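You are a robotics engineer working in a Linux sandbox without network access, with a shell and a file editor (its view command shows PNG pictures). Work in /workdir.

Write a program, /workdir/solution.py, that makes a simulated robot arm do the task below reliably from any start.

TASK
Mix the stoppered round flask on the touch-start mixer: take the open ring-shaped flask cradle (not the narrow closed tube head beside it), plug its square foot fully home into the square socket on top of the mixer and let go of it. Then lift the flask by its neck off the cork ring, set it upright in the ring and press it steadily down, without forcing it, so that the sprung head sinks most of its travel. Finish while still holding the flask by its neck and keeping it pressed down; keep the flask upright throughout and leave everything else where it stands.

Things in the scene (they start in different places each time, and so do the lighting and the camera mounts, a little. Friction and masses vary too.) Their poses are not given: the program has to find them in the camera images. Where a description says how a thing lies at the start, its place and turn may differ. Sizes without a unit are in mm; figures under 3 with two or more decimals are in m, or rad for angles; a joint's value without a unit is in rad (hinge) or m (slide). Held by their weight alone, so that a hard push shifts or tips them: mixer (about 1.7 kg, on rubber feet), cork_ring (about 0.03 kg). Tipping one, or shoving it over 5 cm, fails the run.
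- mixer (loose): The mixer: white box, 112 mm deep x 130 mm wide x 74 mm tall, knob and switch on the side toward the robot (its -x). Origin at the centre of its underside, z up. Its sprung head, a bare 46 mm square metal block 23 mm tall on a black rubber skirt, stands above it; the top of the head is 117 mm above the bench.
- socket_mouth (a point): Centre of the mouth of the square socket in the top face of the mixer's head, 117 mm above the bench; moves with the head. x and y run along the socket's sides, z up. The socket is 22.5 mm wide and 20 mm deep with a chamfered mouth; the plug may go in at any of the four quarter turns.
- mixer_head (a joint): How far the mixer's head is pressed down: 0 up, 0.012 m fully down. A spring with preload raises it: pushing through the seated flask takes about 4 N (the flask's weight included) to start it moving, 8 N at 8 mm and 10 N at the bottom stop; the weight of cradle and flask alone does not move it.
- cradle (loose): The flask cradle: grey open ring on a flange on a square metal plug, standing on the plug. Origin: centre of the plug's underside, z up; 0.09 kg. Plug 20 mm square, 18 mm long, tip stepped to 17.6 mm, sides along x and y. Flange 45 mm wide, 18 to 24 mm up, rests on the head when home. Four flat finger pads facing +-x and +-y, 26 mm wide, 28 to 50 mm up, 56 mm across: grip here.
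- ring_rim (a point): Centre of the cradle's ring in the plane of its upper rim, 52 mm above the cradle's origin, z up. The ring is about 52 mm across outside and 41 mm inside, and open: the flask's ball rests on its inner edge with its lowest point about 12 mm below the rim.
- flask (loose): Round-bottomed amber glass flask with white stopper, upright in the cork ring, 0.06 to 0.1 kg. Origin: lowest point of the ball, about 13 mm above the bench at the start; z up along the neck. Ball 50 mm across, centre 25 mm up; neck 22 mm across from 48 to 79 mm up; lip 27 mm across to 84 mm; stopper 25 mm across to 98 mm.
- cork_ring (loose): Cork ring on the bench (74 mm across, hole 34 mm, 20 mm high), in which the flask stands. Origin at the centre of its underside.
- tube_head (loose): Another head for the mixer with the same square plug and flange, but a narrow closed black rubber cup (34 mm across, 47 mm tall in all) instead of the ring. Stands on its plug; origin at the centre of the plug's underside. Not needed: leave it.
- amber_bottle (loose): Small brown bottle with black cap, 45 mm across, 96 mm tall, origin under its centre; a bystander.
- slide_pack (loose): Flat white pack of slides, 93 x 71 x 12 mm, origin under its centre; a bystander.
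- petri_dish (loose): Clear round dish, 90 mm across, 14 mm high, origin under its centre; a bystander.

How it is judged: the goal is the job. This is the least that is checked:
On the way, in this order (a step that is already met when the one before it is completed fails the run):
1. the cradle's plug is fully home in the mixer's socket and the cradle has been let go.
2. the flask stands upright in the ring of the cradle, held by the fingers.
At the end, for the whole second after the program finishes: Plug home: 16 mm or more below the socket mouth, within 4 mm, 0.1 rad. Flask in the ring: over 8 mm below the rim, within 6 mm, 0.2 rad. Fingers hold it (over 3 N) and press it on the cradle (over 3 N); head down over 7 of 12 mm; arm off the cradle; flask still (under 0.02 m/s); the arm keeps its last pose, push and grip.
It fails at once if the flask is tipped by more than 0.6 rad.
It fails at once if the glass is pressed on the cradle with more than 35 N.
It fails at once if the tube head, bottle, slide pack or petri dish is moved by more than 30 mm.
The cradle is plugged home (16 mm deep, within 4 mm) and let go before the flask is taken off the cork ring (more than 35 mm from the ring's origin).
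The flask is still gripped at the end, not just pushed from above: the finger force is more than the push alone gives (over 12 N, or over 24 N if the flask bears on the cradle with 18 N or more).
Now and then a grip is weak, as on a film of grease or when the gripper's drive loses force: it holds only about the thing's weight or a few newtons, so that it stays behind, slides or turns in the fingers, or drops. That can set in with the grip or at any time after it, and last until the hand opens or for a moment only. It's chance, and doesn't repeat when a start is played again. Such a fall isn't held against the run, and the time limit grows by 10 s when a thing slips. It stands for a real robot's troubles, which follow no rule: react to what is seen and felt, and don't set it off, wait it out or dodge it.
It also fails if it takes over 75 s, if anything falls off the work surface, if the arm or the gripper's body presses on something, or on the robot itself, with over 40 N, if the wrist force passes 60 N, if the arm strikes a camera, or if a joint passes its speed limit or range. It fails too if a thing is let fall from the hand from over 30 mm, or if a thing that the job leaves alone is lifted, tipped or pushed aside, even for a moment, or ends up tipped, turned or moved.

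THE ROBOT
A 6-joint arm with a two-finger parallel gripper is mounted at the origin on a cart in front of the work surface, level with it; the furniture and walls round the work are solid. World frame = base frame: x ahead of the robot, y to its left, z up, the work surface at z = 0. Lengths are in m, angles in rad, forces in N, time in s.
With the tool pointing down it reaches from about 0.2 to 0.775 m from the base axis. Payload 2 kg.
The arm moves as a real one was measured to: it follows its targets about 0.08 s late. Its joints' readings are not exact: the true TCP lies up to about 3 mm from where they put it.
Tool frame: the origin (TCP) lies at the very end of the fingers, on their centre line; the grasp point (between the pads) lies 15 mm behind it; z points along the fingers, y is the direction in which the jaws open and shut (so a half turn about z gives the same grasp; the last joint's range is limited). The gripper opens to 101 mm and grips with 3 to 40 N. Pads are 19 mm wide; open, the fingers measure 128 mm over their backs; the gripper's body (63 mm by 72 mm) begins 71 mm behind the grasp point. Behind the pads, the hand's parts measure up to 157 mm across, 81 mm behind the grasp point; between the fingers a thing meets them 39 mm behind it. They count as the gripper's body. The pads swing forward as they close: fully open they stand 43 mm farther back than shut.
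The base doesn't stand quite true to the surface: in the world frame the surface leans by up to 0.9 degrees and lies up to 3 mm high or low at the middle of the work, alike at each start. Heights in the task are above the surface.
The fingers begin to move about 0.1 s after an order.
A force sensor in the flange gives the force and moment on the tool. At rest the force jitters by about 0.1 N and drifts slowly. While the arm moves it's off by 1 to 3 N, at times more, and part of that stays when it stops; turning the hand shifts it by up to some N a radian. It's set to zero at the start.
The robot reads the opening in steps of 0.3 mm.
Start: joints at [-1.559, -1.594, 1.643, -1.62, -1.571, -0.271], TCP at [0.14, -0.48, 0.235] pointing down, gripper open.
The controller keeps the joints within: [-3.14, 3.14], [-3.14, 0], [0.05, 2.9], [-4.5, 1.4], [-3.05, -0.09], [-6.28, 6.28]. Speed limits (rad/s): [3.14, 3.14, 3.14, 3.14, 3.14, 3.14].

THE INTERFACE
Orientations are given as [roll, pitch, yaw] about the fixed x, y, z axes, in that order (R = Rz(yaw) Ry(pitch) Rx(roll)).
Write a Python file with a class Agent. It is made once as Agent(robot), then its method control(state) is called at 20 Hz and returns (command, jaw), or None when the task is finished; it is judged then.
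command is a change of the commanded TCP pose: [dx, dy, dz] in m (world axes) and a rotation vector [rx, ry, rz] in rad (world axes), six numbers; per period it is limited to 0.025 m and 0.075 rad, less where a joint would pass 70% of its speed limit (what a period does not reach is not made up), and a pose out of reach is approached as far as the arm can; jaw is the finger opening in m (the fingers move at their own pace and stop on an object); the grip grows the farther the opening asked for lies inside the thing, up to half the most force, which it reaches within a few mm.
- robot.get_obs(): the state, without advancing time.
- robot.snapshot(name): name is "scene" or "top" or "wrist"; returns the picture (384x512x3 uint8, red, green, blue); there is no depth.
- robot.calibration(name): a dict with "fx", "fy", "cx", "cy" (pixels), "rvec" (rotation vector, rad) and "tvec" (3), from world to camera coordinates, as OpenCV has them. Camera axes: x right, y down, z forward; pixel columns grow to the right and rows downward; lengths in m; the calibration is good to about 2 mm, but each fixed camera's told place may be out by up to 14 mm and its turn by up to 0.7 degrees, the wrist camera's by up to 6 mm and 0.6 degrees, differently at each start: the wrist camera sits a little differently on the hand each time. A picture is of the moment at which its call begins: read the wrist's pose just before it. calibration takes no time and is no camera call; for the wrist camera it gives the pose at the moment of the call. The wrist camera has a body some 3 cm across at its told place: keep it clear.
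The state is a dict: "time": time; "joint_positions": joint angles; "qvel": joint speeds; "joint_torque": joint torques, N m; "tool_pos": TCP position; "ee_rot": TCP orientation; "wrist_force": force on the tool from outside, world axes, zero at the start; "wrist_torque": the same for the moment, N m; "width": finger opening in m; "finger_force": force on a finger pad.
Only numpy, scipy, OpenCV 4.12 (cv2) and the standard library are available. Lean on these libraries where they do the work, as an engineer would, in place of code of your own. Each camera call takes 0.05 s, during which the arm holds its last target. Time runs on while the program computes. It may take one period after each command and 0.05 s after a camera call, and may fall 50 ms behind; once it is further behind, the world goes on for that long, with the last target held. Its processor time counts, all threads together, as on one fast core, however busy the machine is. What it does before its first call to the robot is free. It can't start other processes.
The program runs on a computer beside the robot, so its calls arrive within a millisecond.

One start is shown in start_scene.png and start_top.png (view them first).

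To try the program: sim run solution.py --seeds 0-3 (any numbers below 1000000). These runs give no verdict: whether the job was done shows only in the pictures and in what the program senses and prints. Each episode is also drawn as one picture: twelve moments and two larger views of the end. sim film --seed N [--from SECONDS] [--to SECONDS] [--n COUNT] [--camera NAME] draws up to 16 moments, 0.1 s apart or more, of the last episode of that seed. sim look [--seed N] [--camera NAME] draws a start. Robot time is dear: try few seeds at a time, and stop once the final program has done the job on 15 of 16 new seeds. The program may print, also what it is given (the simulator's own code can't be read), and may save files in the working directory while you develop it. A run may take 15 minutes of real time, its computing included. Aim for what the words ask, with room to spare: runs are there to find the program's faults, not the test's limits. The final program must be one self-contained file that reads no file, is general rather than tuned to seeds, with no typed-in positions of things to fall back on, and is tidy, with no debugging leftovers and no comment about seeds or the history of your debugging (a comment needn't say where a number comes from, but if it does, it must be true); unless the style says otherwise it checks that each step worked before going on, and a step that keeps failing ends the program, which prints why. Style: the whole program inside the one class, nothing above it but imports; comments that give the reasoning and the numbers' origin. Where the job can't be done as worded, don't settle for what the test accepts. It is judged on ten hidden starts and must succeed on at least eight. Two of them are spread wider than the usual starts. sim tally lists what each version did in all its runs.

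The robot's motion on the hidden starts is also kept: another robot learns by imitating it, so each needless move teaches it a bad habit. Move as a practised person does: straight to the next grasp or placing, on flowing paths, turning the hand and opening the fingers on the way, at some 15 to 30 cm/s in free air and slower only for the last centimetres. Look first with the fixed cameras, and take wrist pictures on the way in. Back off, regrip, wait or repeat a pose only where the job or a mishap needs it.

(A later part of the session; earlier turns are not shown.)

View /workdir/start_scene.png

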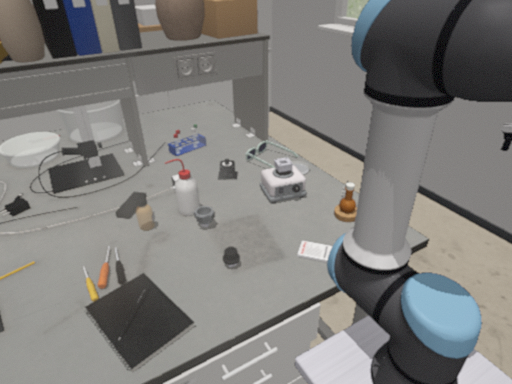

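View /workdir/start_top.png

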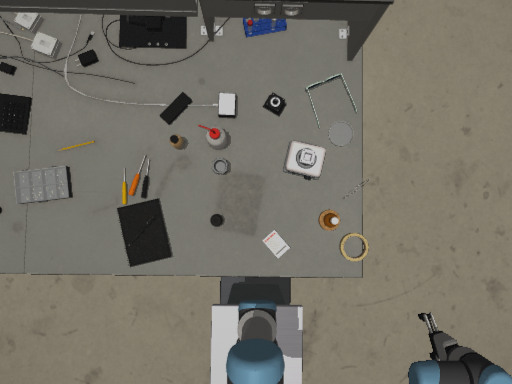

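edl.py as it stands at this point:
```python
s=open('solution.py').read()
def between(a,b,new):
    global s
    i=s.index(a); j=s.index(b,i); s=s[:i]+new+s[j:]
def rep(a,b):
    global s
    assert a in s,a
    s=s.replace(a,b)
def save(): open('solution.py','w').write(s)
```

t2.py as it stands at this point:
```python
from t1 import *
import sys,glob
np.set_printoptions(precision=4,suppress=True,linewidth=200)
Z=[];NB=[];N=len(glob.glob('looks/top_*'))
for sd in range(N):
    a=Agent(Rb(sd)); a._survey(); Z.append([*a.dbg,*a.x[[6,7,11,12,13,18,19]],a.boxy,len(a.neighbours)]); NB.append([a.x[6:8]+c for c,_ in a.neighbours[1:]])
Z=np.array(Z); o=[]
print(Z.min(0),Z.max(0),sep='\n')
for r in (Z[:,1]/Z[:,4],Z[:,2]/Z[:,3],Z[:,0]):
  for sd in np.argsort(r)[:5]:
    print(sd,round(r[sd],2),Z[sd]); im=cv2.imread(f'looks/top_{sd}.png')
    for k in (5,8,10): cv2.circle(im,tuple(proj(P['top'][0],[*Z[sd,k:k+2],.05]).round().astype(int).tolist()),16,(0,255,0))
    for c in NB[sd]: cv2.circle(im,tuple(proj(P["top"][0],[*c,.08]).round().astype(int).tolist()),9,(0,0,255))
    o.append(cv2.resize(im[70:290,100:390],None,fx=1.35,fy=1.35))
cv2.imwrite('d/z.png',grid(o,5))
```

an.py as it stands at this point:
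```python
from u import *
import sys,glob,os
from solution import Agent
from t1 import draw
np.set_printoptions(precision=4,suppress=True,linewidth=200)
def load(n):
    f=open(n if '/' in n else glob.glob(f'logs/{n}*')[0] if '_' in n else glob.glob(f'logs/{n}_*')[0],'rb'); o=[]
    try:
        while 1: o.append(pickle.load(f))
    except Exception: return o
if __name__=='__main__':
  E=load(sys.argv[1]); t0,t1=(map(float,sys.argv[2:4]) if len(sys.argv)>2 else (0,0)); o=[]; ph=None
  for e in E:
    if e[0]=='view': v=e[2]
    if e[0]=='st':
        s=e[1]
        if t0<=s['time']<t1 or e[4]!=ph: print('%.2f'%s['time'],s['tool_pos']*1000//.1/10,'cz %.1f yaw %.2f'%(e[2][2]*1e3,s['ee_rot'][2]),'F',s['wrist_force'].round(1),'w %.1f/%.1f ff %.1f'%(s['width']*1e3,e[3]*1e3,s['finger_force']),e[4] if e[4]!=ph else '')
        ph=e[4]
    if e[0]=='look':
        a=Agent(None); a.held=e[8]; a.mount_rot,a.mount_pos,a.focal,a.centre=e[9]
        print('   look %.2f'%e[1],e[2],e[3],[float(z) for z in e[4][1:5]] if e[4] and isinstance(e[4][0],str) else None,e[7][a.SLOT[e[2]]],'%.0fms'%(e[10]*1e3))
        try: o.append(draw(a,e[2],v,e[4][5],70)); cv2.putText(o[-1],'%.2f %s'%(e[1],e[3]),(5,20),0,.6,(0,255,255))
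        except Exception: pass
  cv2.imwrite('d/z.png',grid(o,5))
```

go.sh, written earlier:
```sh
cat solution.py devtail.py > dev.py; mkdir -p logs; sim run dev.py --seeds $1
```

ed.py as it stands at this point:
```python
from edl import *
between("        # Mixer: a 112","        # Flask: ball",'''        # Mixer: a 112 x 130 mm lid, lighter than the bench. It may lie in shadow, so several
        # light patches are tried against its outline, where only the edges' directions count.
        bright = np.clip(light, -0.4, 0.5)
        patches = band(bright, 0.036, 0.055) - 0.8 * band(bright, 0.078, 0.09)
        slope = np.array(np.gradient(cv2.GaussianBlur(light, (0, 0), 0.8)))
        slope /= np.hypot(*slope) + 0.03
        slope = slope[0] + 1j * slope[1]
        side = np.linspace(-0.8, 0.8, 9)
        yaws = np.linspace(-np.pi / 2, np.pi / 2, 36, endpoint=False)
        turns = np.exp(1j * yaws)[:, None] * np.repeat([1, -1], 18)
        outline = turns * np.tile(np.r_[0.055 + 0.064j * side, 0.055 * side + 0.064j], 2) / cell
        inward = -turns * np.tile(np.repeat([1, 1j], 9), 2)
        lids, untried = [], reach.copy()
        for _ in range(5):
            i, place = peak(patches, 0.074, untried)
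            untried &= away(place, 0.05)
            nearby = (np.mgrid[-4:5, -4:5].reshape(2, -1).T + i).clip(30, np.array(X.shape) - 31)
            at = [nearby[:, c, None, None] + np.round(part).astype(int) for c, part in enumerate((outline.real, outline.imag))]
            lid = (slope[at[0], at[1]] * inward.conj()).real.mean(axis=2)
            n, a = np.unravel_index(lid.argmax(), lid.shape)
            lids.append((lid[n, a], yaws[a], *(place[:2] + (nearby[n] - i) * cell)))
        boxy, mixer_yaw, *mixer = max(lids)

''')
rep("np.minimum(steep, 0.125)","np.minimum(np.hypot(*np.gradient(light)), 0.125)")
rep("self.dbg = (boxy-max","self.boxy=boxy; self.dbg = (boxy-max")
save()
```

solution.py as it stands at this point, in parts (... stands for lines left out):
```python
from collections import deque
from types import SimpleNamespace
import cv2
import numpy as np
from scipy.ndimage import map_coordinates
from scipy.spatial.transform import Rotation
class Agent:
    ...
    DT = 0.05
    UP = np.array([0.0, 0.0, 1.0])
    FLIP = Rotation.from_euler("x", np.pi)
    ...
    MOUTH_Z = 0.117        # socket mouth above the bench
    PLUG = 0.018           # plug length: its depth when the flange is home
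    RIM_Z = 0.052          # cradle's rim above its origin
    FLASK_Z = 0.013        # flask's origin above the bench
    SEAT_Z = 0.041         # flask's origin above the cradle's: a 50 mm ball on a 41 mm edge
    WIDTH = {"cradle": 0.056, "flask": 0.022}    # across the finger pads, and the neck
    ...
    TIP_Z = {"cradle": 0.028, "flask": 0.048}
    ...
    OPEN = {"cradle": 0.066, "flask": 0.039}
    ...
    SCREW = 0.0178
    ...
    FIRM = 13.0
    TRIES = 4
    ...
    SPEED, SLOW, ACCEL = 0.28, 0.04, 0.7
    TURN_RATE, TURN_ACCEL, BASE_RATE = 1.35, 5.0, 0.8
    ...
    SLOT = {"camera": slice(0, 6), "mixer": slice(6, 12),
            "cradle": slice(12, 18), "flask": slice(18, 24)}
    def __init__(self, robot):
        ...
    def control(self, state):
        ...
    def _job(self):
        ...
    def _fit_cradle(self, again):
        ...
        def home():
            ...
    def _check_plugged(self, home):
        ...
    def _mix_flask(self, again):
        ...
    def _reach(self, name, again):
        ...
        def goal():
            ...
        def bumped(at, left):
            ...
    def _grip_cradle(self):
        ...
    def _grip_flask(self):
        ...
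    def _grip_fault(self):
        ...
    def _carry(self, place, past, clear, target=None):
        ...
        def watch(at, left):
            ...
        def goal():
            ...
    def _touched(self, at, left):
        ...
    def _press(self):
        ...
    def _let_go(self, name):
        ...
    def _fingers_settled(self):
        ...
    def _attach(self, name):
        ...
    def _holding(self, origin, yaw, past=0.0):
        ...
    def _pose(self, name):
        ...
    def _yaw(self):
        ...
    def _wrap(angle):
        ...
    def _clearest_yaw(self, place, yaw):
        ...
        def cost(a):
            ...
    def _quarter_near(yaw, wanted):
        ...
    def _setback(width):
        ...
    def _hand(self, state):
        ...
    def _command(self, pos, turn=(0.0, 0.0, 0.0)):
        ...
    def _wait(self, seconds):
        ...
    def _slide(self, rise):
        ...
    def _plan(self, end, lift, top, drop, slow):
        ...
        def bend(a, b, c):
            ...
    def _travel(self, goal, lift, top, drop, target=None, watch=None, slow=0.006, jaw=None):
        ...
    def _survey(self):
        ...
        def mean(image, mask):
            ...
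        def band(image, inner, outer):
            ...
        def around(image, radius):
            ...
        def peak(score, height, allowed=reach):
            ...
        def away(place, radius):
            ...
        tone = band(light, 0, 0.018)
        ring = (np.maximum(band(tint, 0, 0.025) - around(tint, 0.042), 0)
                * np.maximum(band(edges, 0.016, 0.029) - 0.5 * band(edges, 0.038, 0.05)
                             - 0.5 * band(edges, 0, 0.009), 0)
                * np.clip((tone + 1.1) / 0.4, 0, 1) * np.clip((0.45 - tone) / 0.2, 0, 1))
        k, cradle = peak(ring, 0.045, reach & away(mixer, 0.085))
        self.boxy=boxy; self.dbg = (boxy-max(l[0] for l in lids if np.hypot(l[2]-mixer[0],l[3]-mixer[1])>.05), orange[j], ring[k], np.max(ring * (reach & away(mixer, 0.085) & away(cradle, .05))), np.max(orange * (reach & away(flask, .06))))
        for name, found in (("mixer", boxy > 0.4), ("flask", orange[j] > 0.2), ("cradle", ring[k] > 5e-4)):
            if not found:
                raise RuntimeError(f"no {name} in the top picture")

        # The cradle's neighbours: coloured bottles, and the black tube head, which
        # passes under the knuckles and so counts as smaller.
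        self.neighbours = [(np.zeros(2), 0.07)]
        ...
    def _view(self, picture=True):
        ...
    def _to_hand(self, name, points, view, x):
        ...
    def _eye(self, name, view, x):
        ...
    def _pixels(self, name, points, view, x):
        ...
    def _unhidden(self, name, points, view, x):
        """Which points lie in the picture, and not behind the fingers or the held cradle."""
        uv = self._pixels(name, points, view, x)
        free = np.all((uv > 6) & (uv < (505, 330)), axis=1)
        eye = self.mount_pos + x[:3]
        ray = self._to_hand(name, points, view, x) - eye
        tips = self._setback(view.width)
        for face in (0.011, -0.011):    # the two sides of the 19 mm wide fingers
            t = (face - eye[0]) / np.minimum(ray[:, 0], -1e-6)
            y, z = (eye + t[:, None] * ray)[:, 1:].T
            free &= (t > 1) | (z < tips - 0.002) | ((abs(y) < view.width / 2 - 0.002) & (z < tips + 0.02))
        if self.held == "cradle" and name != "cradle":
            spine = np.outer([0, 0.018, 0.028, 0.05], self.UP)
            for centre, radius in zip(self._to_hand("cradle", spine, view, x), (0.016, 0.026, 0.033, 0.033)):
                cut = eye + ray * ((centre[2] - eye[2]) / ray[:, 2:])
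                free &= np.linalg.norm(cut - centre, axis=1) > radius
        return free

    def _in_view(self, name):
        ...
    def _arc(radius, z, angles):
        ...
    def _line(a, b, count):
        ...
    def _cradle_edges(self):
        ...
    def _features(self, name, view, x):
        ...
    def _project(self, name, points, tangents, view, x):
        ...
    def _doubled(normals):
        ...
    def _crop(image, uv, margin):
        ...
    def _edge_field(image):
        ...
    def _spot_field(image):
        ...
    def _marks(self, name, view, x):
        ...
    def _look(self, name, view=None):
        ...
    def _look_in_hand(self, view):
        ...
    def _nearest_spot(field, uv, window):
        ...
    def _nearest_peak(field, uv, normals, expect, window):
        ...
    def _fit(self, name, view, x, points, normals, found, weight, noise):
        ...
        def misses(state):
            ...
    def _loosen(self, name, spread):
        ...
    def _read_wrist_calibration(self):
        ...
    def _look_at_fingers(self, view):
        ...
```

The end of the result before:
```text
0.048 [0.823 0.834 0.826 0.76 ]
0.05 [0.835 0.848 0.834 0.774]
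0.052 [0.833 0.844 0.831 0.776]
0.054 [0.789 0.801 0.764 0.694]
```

```bash
cd /workdir; cat > ed.py <<'E'
from edl import *
rep("0.055 + 0.064j * side, 0.055 * side + 0.064j","0.05 + 0.059j * side, 0.05 * side + 0.059j")
rep("lids.append((lid[n, a],","lids.append((lid[n, a] + patches[i],")
rep('''Mixer: a 112 x 130 mm lid, lighter than the bench. It may lie in shadow, so several
        # light patches are tried against its outline, where only the edges' directions count.''','''Mixer: a lid lighter than the bench, 100 x 118 mm as measured in top pictures. It may
        # lie in shadow, so several light patches are tried against the lid's outline.''')
rep("boxy > 0.4","boxy > 0.6")
save()
E
python3 ed.py; python3 t2.py | sed -n '1,2p;13,20p'; bash go.sh 2-5
```

```text
[ 0.4184  0.4347  0.0017  0.0003  0.2103  0.492  -0.1648 -0.5236  0.3889  0.0733  0.3628 -0.2803  1.032   1.    ]
[ 0.8906  0.5836  0.0105  0.0025  0.275   0.7324  0.1083  0.5236  0.674   0.3524  0.6336 -0.0617  1.4214  5.    ]
94 0.42 [ 0.4184  0.5576  0.0052  0.001   0.2327  0.5603  0.0727 -0.4363  0.4496  0.225   0.5505 -0.1725  1.1665  2.    ]
111 0.48 [ 0.4759  0.5648  0.0068  0.0005  0.2569  0.6256 -0.0431  0.1745  0.5193  0.0733  0.4059 -0.2125  1.032   1.    ]
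42 0.53 [ 0.5258  0.5522  0.0037  0.0006  0.23    0.5899  0.0312  0.1745  0.4647  0.3069  0.5721 -0.1941  1.267   2.    ]
71 0.53 [ 0.526   0.4996  0.0063  0.0008  0.2214  0.5751 -0.1203  0.0873  0.5466  0.0854  0.4336 -0.1541  1.2179  1.    ]
98 0.53 [ 0.5322  0.53    0.006   0.0006  0.2255  0.6701 -0.0905 -0.1745  0.5284  0.1764  0.4336 -0.2064  1.1747  2.    ]
seed 2: ran (9.7 s)
  peaks (forces smoothed over 0.04 s; joint_speed as a share of its limit): {'wrist_N': 6.07, 'joint_speed': 0.32}
  printed:
    log 5_403322.pkl
    Stopped at 8.4 s: the plug will not go into the socket
seed 3: ran (13.65 s)
  peaks (forces smoothed over 0.04 s; joint_speed as a share of its limit): {'wrist_N': 8.05, 'joint_speed': 0.42}
  printed:
    log 2_403322.pkl
seed 4: ran (9.65 s)
  peaks (forces smoothed over 0.04 s; joint_speed as a share of its limit): {'wrist_N': 5.37, 'joint_speed': 0.47}
  printed:
    log 4_403322.pkl
    Stopped at 8.3 s: the plug will not go into the socket
seed 5: ran (13.45 s)
  peaks (forces smoothed over 0.04 s; joint_speed as a share of its limit): {'wrist_N': 8.18, 'joint_speed': 0.38}
  printed:
    log 3_403322.pkl
seed 2 drawn, picture: /workdir/pics/film_8_2.png
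seed 3 drawn, picture: /workdir/pics/film_8_3.png
seed 4 drawn, picture: /workdir/pics/film_8_4.png
seed 5 drawn, picture: /workdir/pics/film_8_5.png
4 run
```

```bash
cd /workdir; python3 an.py 4 7.2 9; python3 an.py 5 4.5 9
```

View /workdir/d/z.png

```text
0.00 [ 139.5 -480.2  234.9] cz 234.9 yaw -1.29 F [0. 0. 0.] w 100.8/66.0 ff 0.0 _fit_cradle/_reach/_travel
   look 2.85 cradle True [0.42, 0.72, 110.0, 42.0] [ 0.5564  0.184  -0.0043  0.0027 -0.0029  0.6538] 268ms
   look 3.15 cradle True [0.51, 0.75, 126.0, 8.0] [ 0.5563  0.1838 -0.0045 -0.0022  0.0041 -0.9134] 121ms
   look 3.40 cradle True [0.51, 0.78, 112.0, 7.0] [ 0.5566  0.1834 -0.0049 -0.0023  0.0048 -0.9158] 39ms
4.00 [556.4 183.3  14.1] cz 13.5 yaw -0.92 F [ 1.1 -0.9 -0.1] w 65.9/51.0 ff 0.0 _fit_cradle/_grip_cradle/_fingers_settled
4.20 [556.6 183.3  13.5] cz 15.2 yaw -0.92 F [1.  0.1 6.8] w 55.7/51.0 ff 18.6 _fit_cradle/_carry/_travel
   look 4.35 cradle True [0.49, 0.62, 53.0, 6.0] [-0.0001  0.     -0.0187 -0.0003  0.0135  0.    ] 28ms
   look 4.95 cradle True [0.48, 0.62, 53.0, 7.0] [-0.0005  0.     -0.0189 -0.0004  0.0209 -0.    ] 32ms
   look 5.45 cradle True [0.57, 0.76, 51.0, 7.0] [-0.0007  0.     -0.0191 -0.0004  0.0223  0.0001] 36ms
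   look 5.45 mixer True [0.41, 1.0, 6.0, 29.0] [ 0.6208 -0.1078  0.1169 -0.0017  0.0022 -0.4241] 56ms
   look 5.75 cradle True [0.57, 0.78, 51.0, 7.0] [-0.0008  0.     -0.0193 -0.0003  0.0233  0.0002] 40ms
   look 5.75 mixer True [0.59, 1.0, 8.0, 7.0] [ 0.6209 -0.1077  0.1173 -0.0023  0.0014 -0.4245] 24ms
   look 6.10 cradle True [0.56, 0.71, 51.0, 7.0] [-0.0009  0.     -0.0193 -0.0003  0.0249  0.0002] 28ms
   look 6.10 mixer True [0.56, 1.0, 4.0, 6.0] [ 0.6211 -0.1075  0.1178 -0.0012 -0.001  -0.423 ] 24ms
6.60 [ 621.4 -107.8  131.8] cz 129.9 yaw -0.42 F [ 2.  -0.6  2.4] w 55.7/51.0 ff 18.8 _fit_cradle/_slide
7.20 [ 621.4 -107.7  139.2] cz 141.9 yaw -0.42 F [ 2.7 -1.2 -1.3] w 55.7/51.0 ff 21.0 
7.25 [ 621.4 -107.7  140.2] cz 142.9 yaw -0.42 F [ 2.6 -0.9 -1.2] w 55.7/51.0 ff 21.0 
7.30 [ 621.4 -107.7  141.2] cz 143.9 yaw -0.42 F [ 3.4 -1.1 -0.9] w 55.7/51.0 ff 21.0 
7.35 [ 621.4 -107.7  142.2] cz 144.9 yaw -0.42 F [ 2.7 -0.8 -1.2] w 55.7/51.0 ff 21.0 
7.40 [ 621.4 -107.7  143.2] cz 145.9 yaw -0.42 F [ 2.6 -0.9 -1.2] w 55.7/51.0 ff 21.0 
7.45 [ 621.4 -107.7  144.2] cz 146.9 yaw -0.42 F [ 2.1 -1.1 -1.5] w 55.7/51.0 ff 21.0 
7.50 [ 621.4 -107.7  145.2] cz 147.9 yaw -0.42 F [ 2.  -1.  -1.4] w 55.7/51.0 ff 21.0 
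7.55 [ 621.4 -107.7  146.2] cz 148.9 yaw -0.42 F [ 2.4 -0.9 -1. ] w 55.7/51.0 ff 21.0 
7.60 [ 621.4 -107.7  147.2] cz 150.6 yaw -0.42 F [ 2.5 -0.8 -1.4] w 55.7/51.0 ff 21.0 _fit_cradle/_travel
7.65 [ 621.4 -107.7  148.3] cz 154.1 yaw -0.42 F [ 2.4 -0.6 -1.7] w 55.7/51.0 ff 21.1 
7.70 [ 621.3 -107.7  149.7] cz 159.4 yaw -0.42 F [ 2.8 -0.9 -2. ] w 55.7/51.0 ff 21.1 
7.75 [ 621.2 -107.7  152.4] cz 161.3 yaw -0.42 F [ 2.8 -0.8 -2.4] w 55.7/51.0 ff 21.1 
7.80 [ 621.3 -107.7  156.4] cz 159.4 yaw -0.42 F [ 3.3 -1.1 -1.1] w 55.7/51.0 ff 21.0 
7.85 [ 621.6 -107.8  159.6] cz 154.6 yaw -0.42 F [ 2.8 -0.9  0.7] w 55.7/51.0 ff 21.0 
   look 7.90 cradle True [0.56, 0.8, 51.0, 21.0] [-0.0015  0.     -0.019  -0.      0.0026  0.0006] 64ms
   look 7.90 mixer True [0.6, 1.0, 4.0, 20.0] [ 0.6212 -0.1075  0.1179 -0.0012 -0.0011 -0.4265] 24ms
7.90 [ 621.8 -107.9  159.8] cz 148.0 yaw -0.42 F [ 2.9 -0.3  0.6] w 55.7/51.0 ff 21.0 
8.00 [ 621.4 -107.7  154.6] cz 143.3 yaw -0.42 F [1.7 0.2 0.4] w 55.7/51.0 ff 21.0 
8.05 [ 621.7 -107.8  150.7] cz 140.5 yaw -0.42 F [ 2.7 -1.3  0.2] w 55.7/51.0 ff 21.0 
8.10 [ 621.8 -107.9  145.9] cz 138.4 yaw -0.42 F [ 2.2 -1.9 -1.7] w 55.7/51.0 ff 21.0 
8.15 [ 621.8 -107.9  142.1] cz 136.4 yaw -0.43 F [ 2.6 -1.7 -0.7] w 55.7/51.0 ff 21.0 
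8.20 [ 622.  -108.   139.4] cz 134.4 yaw -0.43 F [ 2.9 -1.2 -1. ] w 55.7/51.0 ff 21.0 
8.25 [ 622.2 -108.   137.2] cz 132.4 yaw -0.43 F [ 2.8 -0.7  0.1] w 55.7/51.0 ff 21.0 
8.30 [ 622.3 -108.1  135.2] cz 130.4 yaw -0.43 F [ 2.4 -0.4  0. ] w 55.7/51.0 ff 21.0 
8.35 [ 622.3 -108.1  133.2] cz 130.4 yaw -0.43 F [ 1.9 -0.4  4.2] w 55.7/51.0 ff 21.5 
0.00 [ 139.5 -480.2  234.9] cz 234.9 yaw -1.29 F [0. 0. 0.] w 100.8/66.0 ff 0.0 _fit_cradle/_reach/_travel
   look 3.15 cradle True [0.52, 0.62, 113.0, 42.0] [ 0.6193  0.24   -0.0028 -0.0006  0.0033  0.212 ] 206ms
   look 3.45 cradle True [0.55, 0.74, 113.0, 8.0] [ 0.6198  0.241  -0.0045 -0.0045 -0.0007 -1.3652] 59ms
   look 3.75 cradle True [0.58, 0.71, 112.0, 7.0] [ 0.6198  0.2407 -0.006  -0.0046 -0.0004 -1.3654] 45ms
4.35 [619.6 240.6  12.8] cz 12.4 yaw -1.37 F [ 0.4 -0.2  0.1] w 65.9/51.0 ff 0.0 _fit_cradle/_grip_cradle/_fingers_settled
4.50 [619.7 240.7  12.3] cz 12.4 yaw -1.37 F [0.8 0.2 0.5] w 61.1/51.0 ff 0.0 
4.55 [619.8 240.7  12.4] cz 14.2 yaw -1.37 F [-0.9 -0.   6.8] w 55.7/51.0 ff 18.3 _fit_cradle/_carry/_travel
4.60 [619.8 240.7  12.6] cz 17.7 yaw -1.37 F [ 0.8 -0.1 -0.1] w 55.7/51.0 ff 21.0 
4.65 [619.5 240.6  13.4] cz 22.9 yaw -1.37 F [ 0.5 -0.7 -1.3] w 55.7/51.0 ff 21.0 
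   look 4.70 cradle True [0.55, 0.75, 51.0, 6.0] [-0.0004  0.     -0.0185 -0.0007  0.0056 -0.0005] 43ms
4.70 [619.4 240.6  15.9] cz 29.9 yaw -1.37 F [ 0.2 -0.9 -1.4] w 55.7/51.0 ff 21.0 
4.80 [619.8 240.7  22.7] cz 38.7 yaw -1.37 F [ 0.6 -0.  -2.6] w 55.7/51.0 ff 21.0 
4.85 [619.3 240.6  26.9] cz 49.2 yaw -1.37 F [ 0.2  0.1 -3.5] w 55.7/51.0 ff 21.0 
4.90 [619.3 240.6  34.2] cz 61.4 yaw -1.37 F [-0.3 -0.7 -2.8] w 55.7/51.0 ff 21.0 
4.95 [619.4 240.6  43.7] cz 75.4 yaw -1.37 F [-0.1 -0.2 -3. ] w 55.7/51.0 ff 21.0 
5.00 [619.5 240.6  55.1] cz 89.4 yaw -1.37 F [-0.7 -0.4 -4.6] w 55.7/51.0 ff 21.0 
5.05 [619.6 240.5  68.1] cz 103.2 yaw -1.37 F [-1.1  0.1 -2.2] w 55.7/51.0 ff 21.0 
5.10 [619.8 239.8  82. ] cz 116.7 yaw -1.37 F [ 0.8 -0.7 -2.9] w 55.7/51.0 ff 21.0 
5.15 [620.1 238.1  96. ] cz 129.6 yaw -1.39 F [-0.9 -0.5 -1.7] w 55.7/51.0 ff 21.0 
5.20 [620.4 235.  109.6] cz 141.4 yaw -1.43 F [-0.   0.4 -2.6] w 55.7/51.0 ff 21.0 
5.25 [621.  230.4 122.8] cz 151.6 yaw -1.47 F [ 0.8  1.2 -0.9] w 55.7/51.0 ff 21.0 
   look 5.30 cradle True [0.57, 0.75, 51.0, 7.0] [-0.0009  0.     -0.0186 -0.0009  0.0127 -0.0009] 35ms
5.30 [621.8 223.9 135.1] cz 159.9 yaw -1.52 F [-0.8  1.1 -1.7] w 55.7/51.0 ff 21.0 
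5.40 [623.7 211.3 151.4] cz 166.1 yaw -1.61 F [-0.6  3.  -1.3] w 55.7/51.0 ff 21.0 
5.45 [623.9 204.  156.4] cz 170.3 yaw -1.66 F [-1.   0.9 -2.2] w 55.7/51.0 ff 21.0 
5.50 [625.3 193.2 162.6] cz 172.8 yaw -1.72 F [-2.2  0.4 -0.8] w 55.7/51.0 ff 21.0 
5.55 [627.  180.5 167.8] cz 173.9 yaw -1.78 F [-1.4  0.3  0.1] w 55.7/51.0 ff 21.0 
5.60 [628.7 167.1 171.3] cz 174.0 yaw -1.83 F [-0.8  1.2  0.6] w 55.7/51.0 ff 21.0 
5.65 [630.3 153.3 173.2] cz 173.7 yaw -1.88 F [-0.9  0.1 -1. ] w 55.7/51.0 ff 21.0 
   look 5.70 cradle True [0.6, 0.69, 51.0, 7.0] [-0.0012 -0.     -0.0186 -0.0011  0.0187 -0.0012] 38ms
   look 5.70 mixer True [0.37, 1.0, 8.0, 32.0] [ 0.6408  0.0318  0.1163  0.0034 -0.0006 -1.9843] 63ms
5.70 [632.  139.4 173.8] cz 173.7 yaw -1.92 F [ 0.2 -0.5 -0.3] w 55.7/51.0 ff 21.0 
5.80 [634.2 118.8 173.6] cz 173.2 yaw -1.96 F [-0.6  2.2 -1.2] w 55.7/51.0 ff 21.0 
5.85 [634.8 108.8 173.5] cz 171.9 yaw -1.97 F [-1.3  0.8 -0.6] w 55.7/51.0 ff 21.0 
5.90 [635.8  94.6 173.2] cz 169.6 yaw -1.98 F [-0.6 -0.9 -0.2] w 55.7/51.0 ff 21.0 
   look 5.95 cradle True [0.58, 0.75, 51.0, 7.0] [-0.0011 -0.     -0.0187 -0.0012  0.0185 -0.0014] 26ms
   look 5.95 mixer True [0.56, 0.88, 8.0, 7.0] [ 0.641   0.0319  0.1162 -0.0005 -0.0035 -1.9832] 22ms
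5.95 [636.9  79.4 172.3] cz 166.4 yaw -1.98 F [-1.1 -1.2 -1.3] w 55.7/51.0 ff 21.0 
6.05 [638.2  58.6 169.4] cz 162.0 yaw -1.99 F [-2.1  1.1  0.4] w 55.7/51.0 ff 21.0 
6.10 [638.9  51.3 167.5] cz 156.8 yaw -1.98 F [-1.2 -0.  -0.2] w 55.7/51.0 ff 21.0 
   look 6.15 cradle True [0.55, 0.59, 51.0, 7.0] [-0.0013 -0.     -0.0189 -0.0013  0.0184 -0.0015] 40ms
   look 6.15 mixer True [0.6, 1.0, 4.0, 6.0] [ 0.641   0.0321  0.1165  0.0009 -0.0066 -1.9828] 28ms
6.15 [639.8  43.1 164. ] cz 150.7 yaw -1.98 F [-0.7 -0.6 -0.2] w 55.7/51.0 ff 21.0 
6.25 [640.3  33.8 156.6] cz 144.5 yaw -1.98 F [-0.6 -1.7 -0. ] w 55.7/51.0 ff 21.0 
6.30 [640.8  32.2 153. ] cz 140.2 yaw -1.98 F [ 0.4 -1.8  0.3] w 55.7/51.0 ff 21.0 
6.35 [640.8  31.4 147.6] cz 137.6 yaw -1.98 F [-0.9 -0.  -0.7] w 55.7/51.0 ff 21.0 
6.40 [640.5  31.2 142.5] cz 135.7 yaw -1.98 F [-1.2 -1.2 -1.4] w 55.7/51.0 ff 21.0 
6.45 [640.4  31.2 138.9] cz 133.7 yaw -1.98 F [-0.8 -1.  -0.7] w 55.7/51.0 ff 21.0 
6.50 [640.4  31.2 136.5] cz 131.7 yaw -1.98 F [-1.1 -1.5 -0.9] w 55.7/51.0 ff 21.0 
6.55 [640.5  31.2 134.5] cz 129.7 yaw -1.98 F [-0.2 -1.  -0.6] w 55.7/51.0 ff 21.0 
6.60 [640.5  31.2 132.5] cz 127.7 yaw -1.98 F [-1.3 -1.5 -0.8] w 55.7/51.0 ff 21.0 
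6.65 [640.7  31.2 130.8] cz 128.7 yaw -1.98 F [-1.9 -0.6  4.9] w 55.7/51.0 ff 21.5 _fit_cradle/_slide
6.70 [640.8  31.2 129.3] cz 129.7 yaw -1.98 F [-0.7 -0.7  4.7] w 55.7/51.0 ff 21.6 
6.75 [640.7  31.2 129. ] cz 130.7 yaw -1.98 F [-0.4 -0.6  4.7] w 55.7/51.0 ff 21.6 
6.80 [640.7  31.2 129.6] cz 131.7 yaw -1.98 F [-0.7 -0.6  4.5] w 55.7/51.0 ff 21.6 
6.85 [640.7  31.2 130.6] cz 132.7 yaw -1.98 F [-1.2 -0.8  4.7] w 55.7/51.0 ff 21.6 
6.90 [640.7  31.2 131.6] cz 133.7 yaw -1.98 F [-1.7 -0.5  3.9] w 55.7/51.0 ff 21.5 
6.95 [640.7  31.2 132.5] cz 134.7 yaw -1.98 F [-0.5 -0.8 -0.9] w 55.7/51.0 ff 21.0 
7.00 [640.6  31.2 133.2] cz 135.7 yaw -1.98 F [-0.5 -1.  -1. ] w 55.7/51.0 ff 21.0 
7.05 [640.6  31.2 134.1] cz 136.7 yaw -1.98 F [-0.8 -1.  -1. ] w 55.7/51.0 ff 21.0 
7.10 [640.6  31.2 135.1] cz 137.7 yaw -1.98 F [-1.  -1.  -1.1] w 55.7/51.0 ff 21.0 
7.15 [640.6  31.2 136.1] cz 138.7 yaw -1.98 F [-0.4 -0.6 -0.7] w 55.7/51.0 ff 21.0 
7.20 [640.6  31.2 137.1] cz 139.7 yaw -1.98 F [-1.1 -1.  -1. ] w 55.7/51.0 ff 21.0 
7.25 [640.6  31.2 138.1] cz 140.7 yaw -1.98 F [-1.4 -1.  -1.2] w 55.7/51.0 ff 21.0 
7.30 [640.6  31.2 139.1] cz 141.7 yaw -1.98 F [-0.7 -1.  -1. ] w 55.7/51.0 ff 21.0 
7.35 [640.6  31.2 140.1] cz 142.7 yaw -1.98 F [-1.2 -0.4 -1.4] w 55.7/51.0 ff 21.0 
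7.40 [640.6  31.2 141.1] cz 143.7 yaw -1.98 F [-0.8 -0.6 -1.3] w 55.7/51.0 ff 21.0 
7.45 [640.6  31.2 142.1] cz 144.7 yaw -1.98 F [-0.7 -0.9 -1.5] w 55.7/51.0 ff 21.0 
7.50 [640.6  31.2 143.1] cz 145.7 yaw -1.98 F [-0.8 -0.8 -1.4] w 55.7/51.0 ff 21.0 
7.55 [640.6  31.2 144.1] cz 146.7 yaw -1.98 F [-0.8 -1.1 -1.1] w 55.7/51.0 ff 21.0 
7.60 [640.6  31.2 145.1] cz 147.7 yaw -1.98 F [-0.7 -1.  -0.9] w 55.7/51.0 ff 21.0 
7.65 [640.6  31.2 146.1] cz 149.5 yaw -1.98 F [-1.  -1.3 -1.4] w 55.7/51.0 ff 21.0 _fit_cradle/_travel
7.70 [640.5  31.2 147.1] cz 153.0 yaw -1.98 F [-0.5 -0.8 -2.1] w 55.7/51.0 ff 21.0 
7.75 [640.5  31.2 148.6] cz 158.2 yaw -1.98 F [-0.6 -0.9 -2.6] w 55.7/51.0 ff 21.0 
7.80 [640.4  31.2 151.3] cz 160.3 yaw -1.98 F [-1.1 -0.8 -2.1] w 55.7/51.0 ff 21.0 
7.85 [640.4  31.2 155.3] cz 158.1 yaw -1.98 F [-1.5 -1.5 -1. ] w 55.7/51.0 ff 21.0 
7.90 [640.7  31.1 158.5] cz 153.2 yaw -1.98 F [-1.6 -1.5  0.4] w 55.7/51.0 ff 21.0 
   look 7.95 cradle True [0.56, 0.67, 49.0, 22.0] [-0.0026 -0.     -0.0179 -0.0012  0.05   -0.0015] 99ms
   look 7.95 mixer True [0.41, 1.0, 4.0, 20.0] [ 0.6411  0.0331  0.1156  0.001  -0.0062 -1.9724] 32ms
7.95 [641.   31.1 158.6] cz 146.2 yaw -1.98 F [-1.1 -1.3  0.7] w 55.7/51.0 ff 21.0 
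8.05 [640.5  31.2 153.2] cz 141.1 yaw -1.98 F [-0.9 -0.9  1.1] w 55.7/51.0 ff 21.0 
8.10 [640.8  31.  149.2] cz 137.9 yaw -1.98 F [ 0.1 -1.5  1.5] w 55.7/51.0 ff 21.0 
8.15 [640.5  31.2 144. ] cz 135.7 yaw -1.98 F [-0.3 -1.5 -0.8] w 55.7/51.0 ff 21.0 
8.20 [640.3  31.4 139.7] cz 133.5 yaw -1.98 F [-0.3 -0.7 -1. ] w 55.7/51.0 ff 21.0 
8.25 [640.3  31.5 136.7] cz 131.4 yaw -1.97 F [-0.8 -0.4 -0.7] w 55.7/51.0 ff 21.0 
8.30 [640.3  31.5 134.4] cz 129.3 yaw -1.97 F [-0.7 -0.2 -0.6] w 55.7/51.0 ff 21.0 
8.35 [640.3  31.5 132.2] cz 127.3 yaw -1.97 F [-0.6 -0.6 -0.2] w 55.7/51.0 ff 21.0 
8.40 [640.4  31.5 130.4] cz 127.3 yaw -1.97 F [-1.3 -0.2  5.5] w 55.7/51.0 ff 21.5
```

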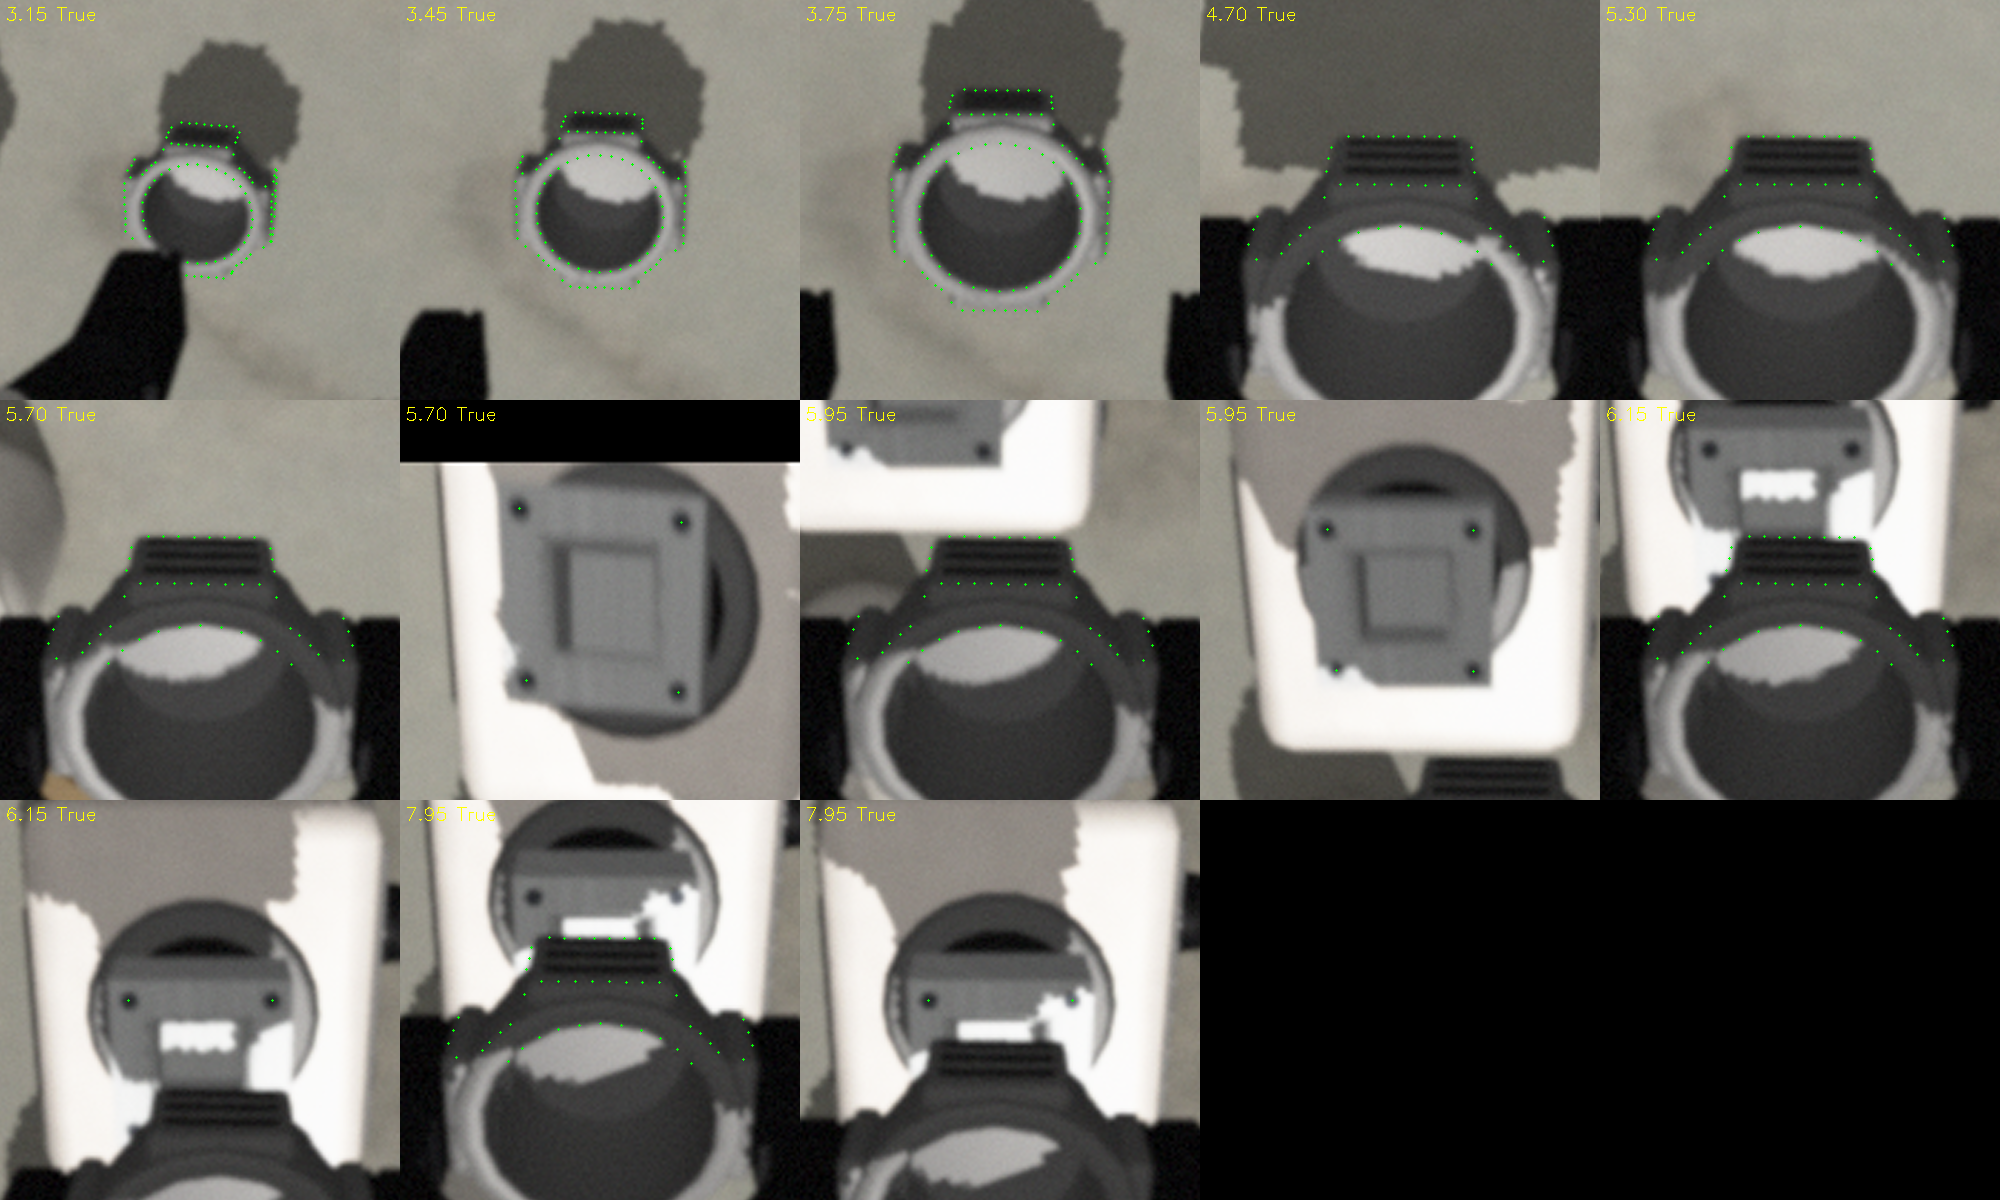

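```bash
cd /workdir; cat > ed.py <<'E'
from edl import *
rep('''            free &= (t > 1) | (z < tips - 0.002) | ((abs(y) < view.width / 2 - 0.002) & (z < tips + 0.02))
''','''            # Behind the 30 mm pads the links close in towards the gripper's body.
            gap = view.width / 2 * np.interp(z, [tips + 0.03, 0.08], [1, 0]) - 0.002
            free &= (t > 1) | (z < tips - 0.002) | (abs(y) < gap)
''')
rep("(505, 330)","(505, 320)")
save()
E
python3 ed.py; cat > t5.py <<'E'
from an import *
o=[]
for n in sys.argv[1:]:
    E=load(n); x=None
    T=np.array([e[1]['time'] for e in E if e[0]=='st']); print(n,[(round(float(t),2),round(float(d),2)) for t,d in zip(T,np.diff(T)) if d>.11])
    for e in E:
        if e[0]=='view': v=e[2]
        if e[0]=='look' and e[8]==e[2]:
            a=Agent(None); a.held=e[8]; a.mount_rot,a.mount_pos,a.focal,a.centre=e[9]
            if x is None or held!=a.held: x=e[5].copy(); held=a.held; print('start',x[a.SLOT[held]])
            a.x[:]=x; a.P=e[6].copy(); a._loosen(held,[.003,.0003,.003,.003,.05,.003]); ok=a._look(held,v); print(e[1],ok,a.dbg[1:4],a.x[a.SLOT[held]]); o.append(draw(a,held,v,a.x,70))
cv2.imwrite('d/z.png',grid(o[::2],5))
E
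python3 t5.py 2 3 4 5
```

View /workdir/d/z.png

```text
2 [(0.0, 0.15)]
start [ 0.      0.     -0.0184  0.      0.      0.    ]
4.4 True (0.36, np.float64(0.52), 58) [-0.0046 -0.     -0.018   0.0001  0.0933  0.    ]
5.0 False (0.35, np.float64(0.33), 58) [ 0.      0.     -0.0184  0.      0.      0.    ]
5.25 False (0.34, np.float64(0.38), 56) [ 0.      0.     -0.0184  0.      0.      0.    ]
5.5 False (0.35, np.float64(0.31), 58) [ 0.      0.     -0.0184  0.      0.      0.    ]
5.75 False (0.36, np.float64(0.4), 58) [ 0.      0.     -0.0184  0.      0.      0.    ]
start [-0.0002  0.     -0.0462  0.      0.      0.    ]
9.7 True (0.46, np.float64(0.91), 33) [-0.0005 -0.     -0.0466  0.0001  0.0096 -0.    ]
10.3 True (0.62, np.float64(0.94), 35) [ 0.0003 -0.0002 -0.0453 -0.0001  0.0098  0.    ]
3 [(0.0, 0.15)]
start [-0.      0.     -0.0184  0.      0.      0.    ]
4.35 True (0.51, np.float64(0.72), 60) [-0.0021  0.     -0.0209 -0.0001  0.0242 -0.0002]
4.95 True (0.51, np.float64(0.7), 60) [-0.002   0.0001 -0.0211 -0.0004  0.0213 -0.0001]
5.4 True (0.52, np.float64(0.78), 60) [-0.002   0.0001 -0.0206 -0.0005  0.0236 -0.0003]
5.65 True (0.53, np.float64(0.75), 60) [-0.0022  0.     -0.0208 -0.0004  0.0277 -0.0002]
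5.9 True (0.52, np.float64(0.68), 60) [-0.0022  0.0001 -0.0208 -0.0006  0.026  -0.0003]
start [-0.0001  0.     -0.0462  0.      0.      0.    ]
9.65 True (0.69, np.float64(0.97), 35) [ 0.0005  0.     -0.0486 -0.      0.0006 -0.    ]
10.25 True (0.67, np.float64(0.92), 37) [ 0.0008  0.     -0.0459 -0.      0.0134  0.    ]
4 [(0.0, 0.15)]
start [-0.      0.     -0.0184  0.      0.      0.    ]
4.35 True (0.51, np.float64(0.77), 61) [-0.0014  0.     -0.0197 -0.0002  0.0353 -0.    ]
4.95 True (0.5, np.float64(0.7), 61) [-0.002   0.0001 -0.02   -0.0005  0.0442  0.    ]
5.45 True (0.57, np.float64(0.8), 61) [-0.001   0.     -0.0197 -0.0002  0.0229  0.0002]
5.75 True (0.57, np.float64(0.79), 61) [-0.0009  0.     -0.0195  0.      0.0226  0.0003]
6.1 True (0.55, np.float64(0.77), 61) [-0.0011 -0.     -0.0196  0.0001  0.0253 -0.0002]
7.9 True (0.55, np.float64(0.79), 58) [-0.0012 -0.     -0.0182  0.0001  0.005   0.0003]
5 [(0.0, 0.15)]
start [ 0.      0.     -0.0185  0.      0.      0.    ]
4.7 True (0.58, np.float64(0.76), 63) [-0.0013  0.     -0.0186 -0.0006  0.022  -0.0005]
5.3 True (0.61, np.float64(0.79), 63) [-0.0019 -0.     -0.0188 -0.0002  0.0304 -0.0006]
5.7 True (0.61, np.float64(0.73), 63) [-0.0017 -0.     -0.0188 -0.0002  0.0259 -0.0005]
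5.95 True (0.61, np.float64(0.78), 63) [-0.0008  0.     -0.0185 -0.0005  0.0159 -0.0004]
6.15 True (0.57, np.float64(0.65), 63) [-0.0015  0.     -0.019  -0.0003  0.0225 -0.0004]
7.95 True (0.56, np.float64(0.69), 62) [-0.0023  0.     -0.0192 -0.0001  0.0327 -0.    ]
```

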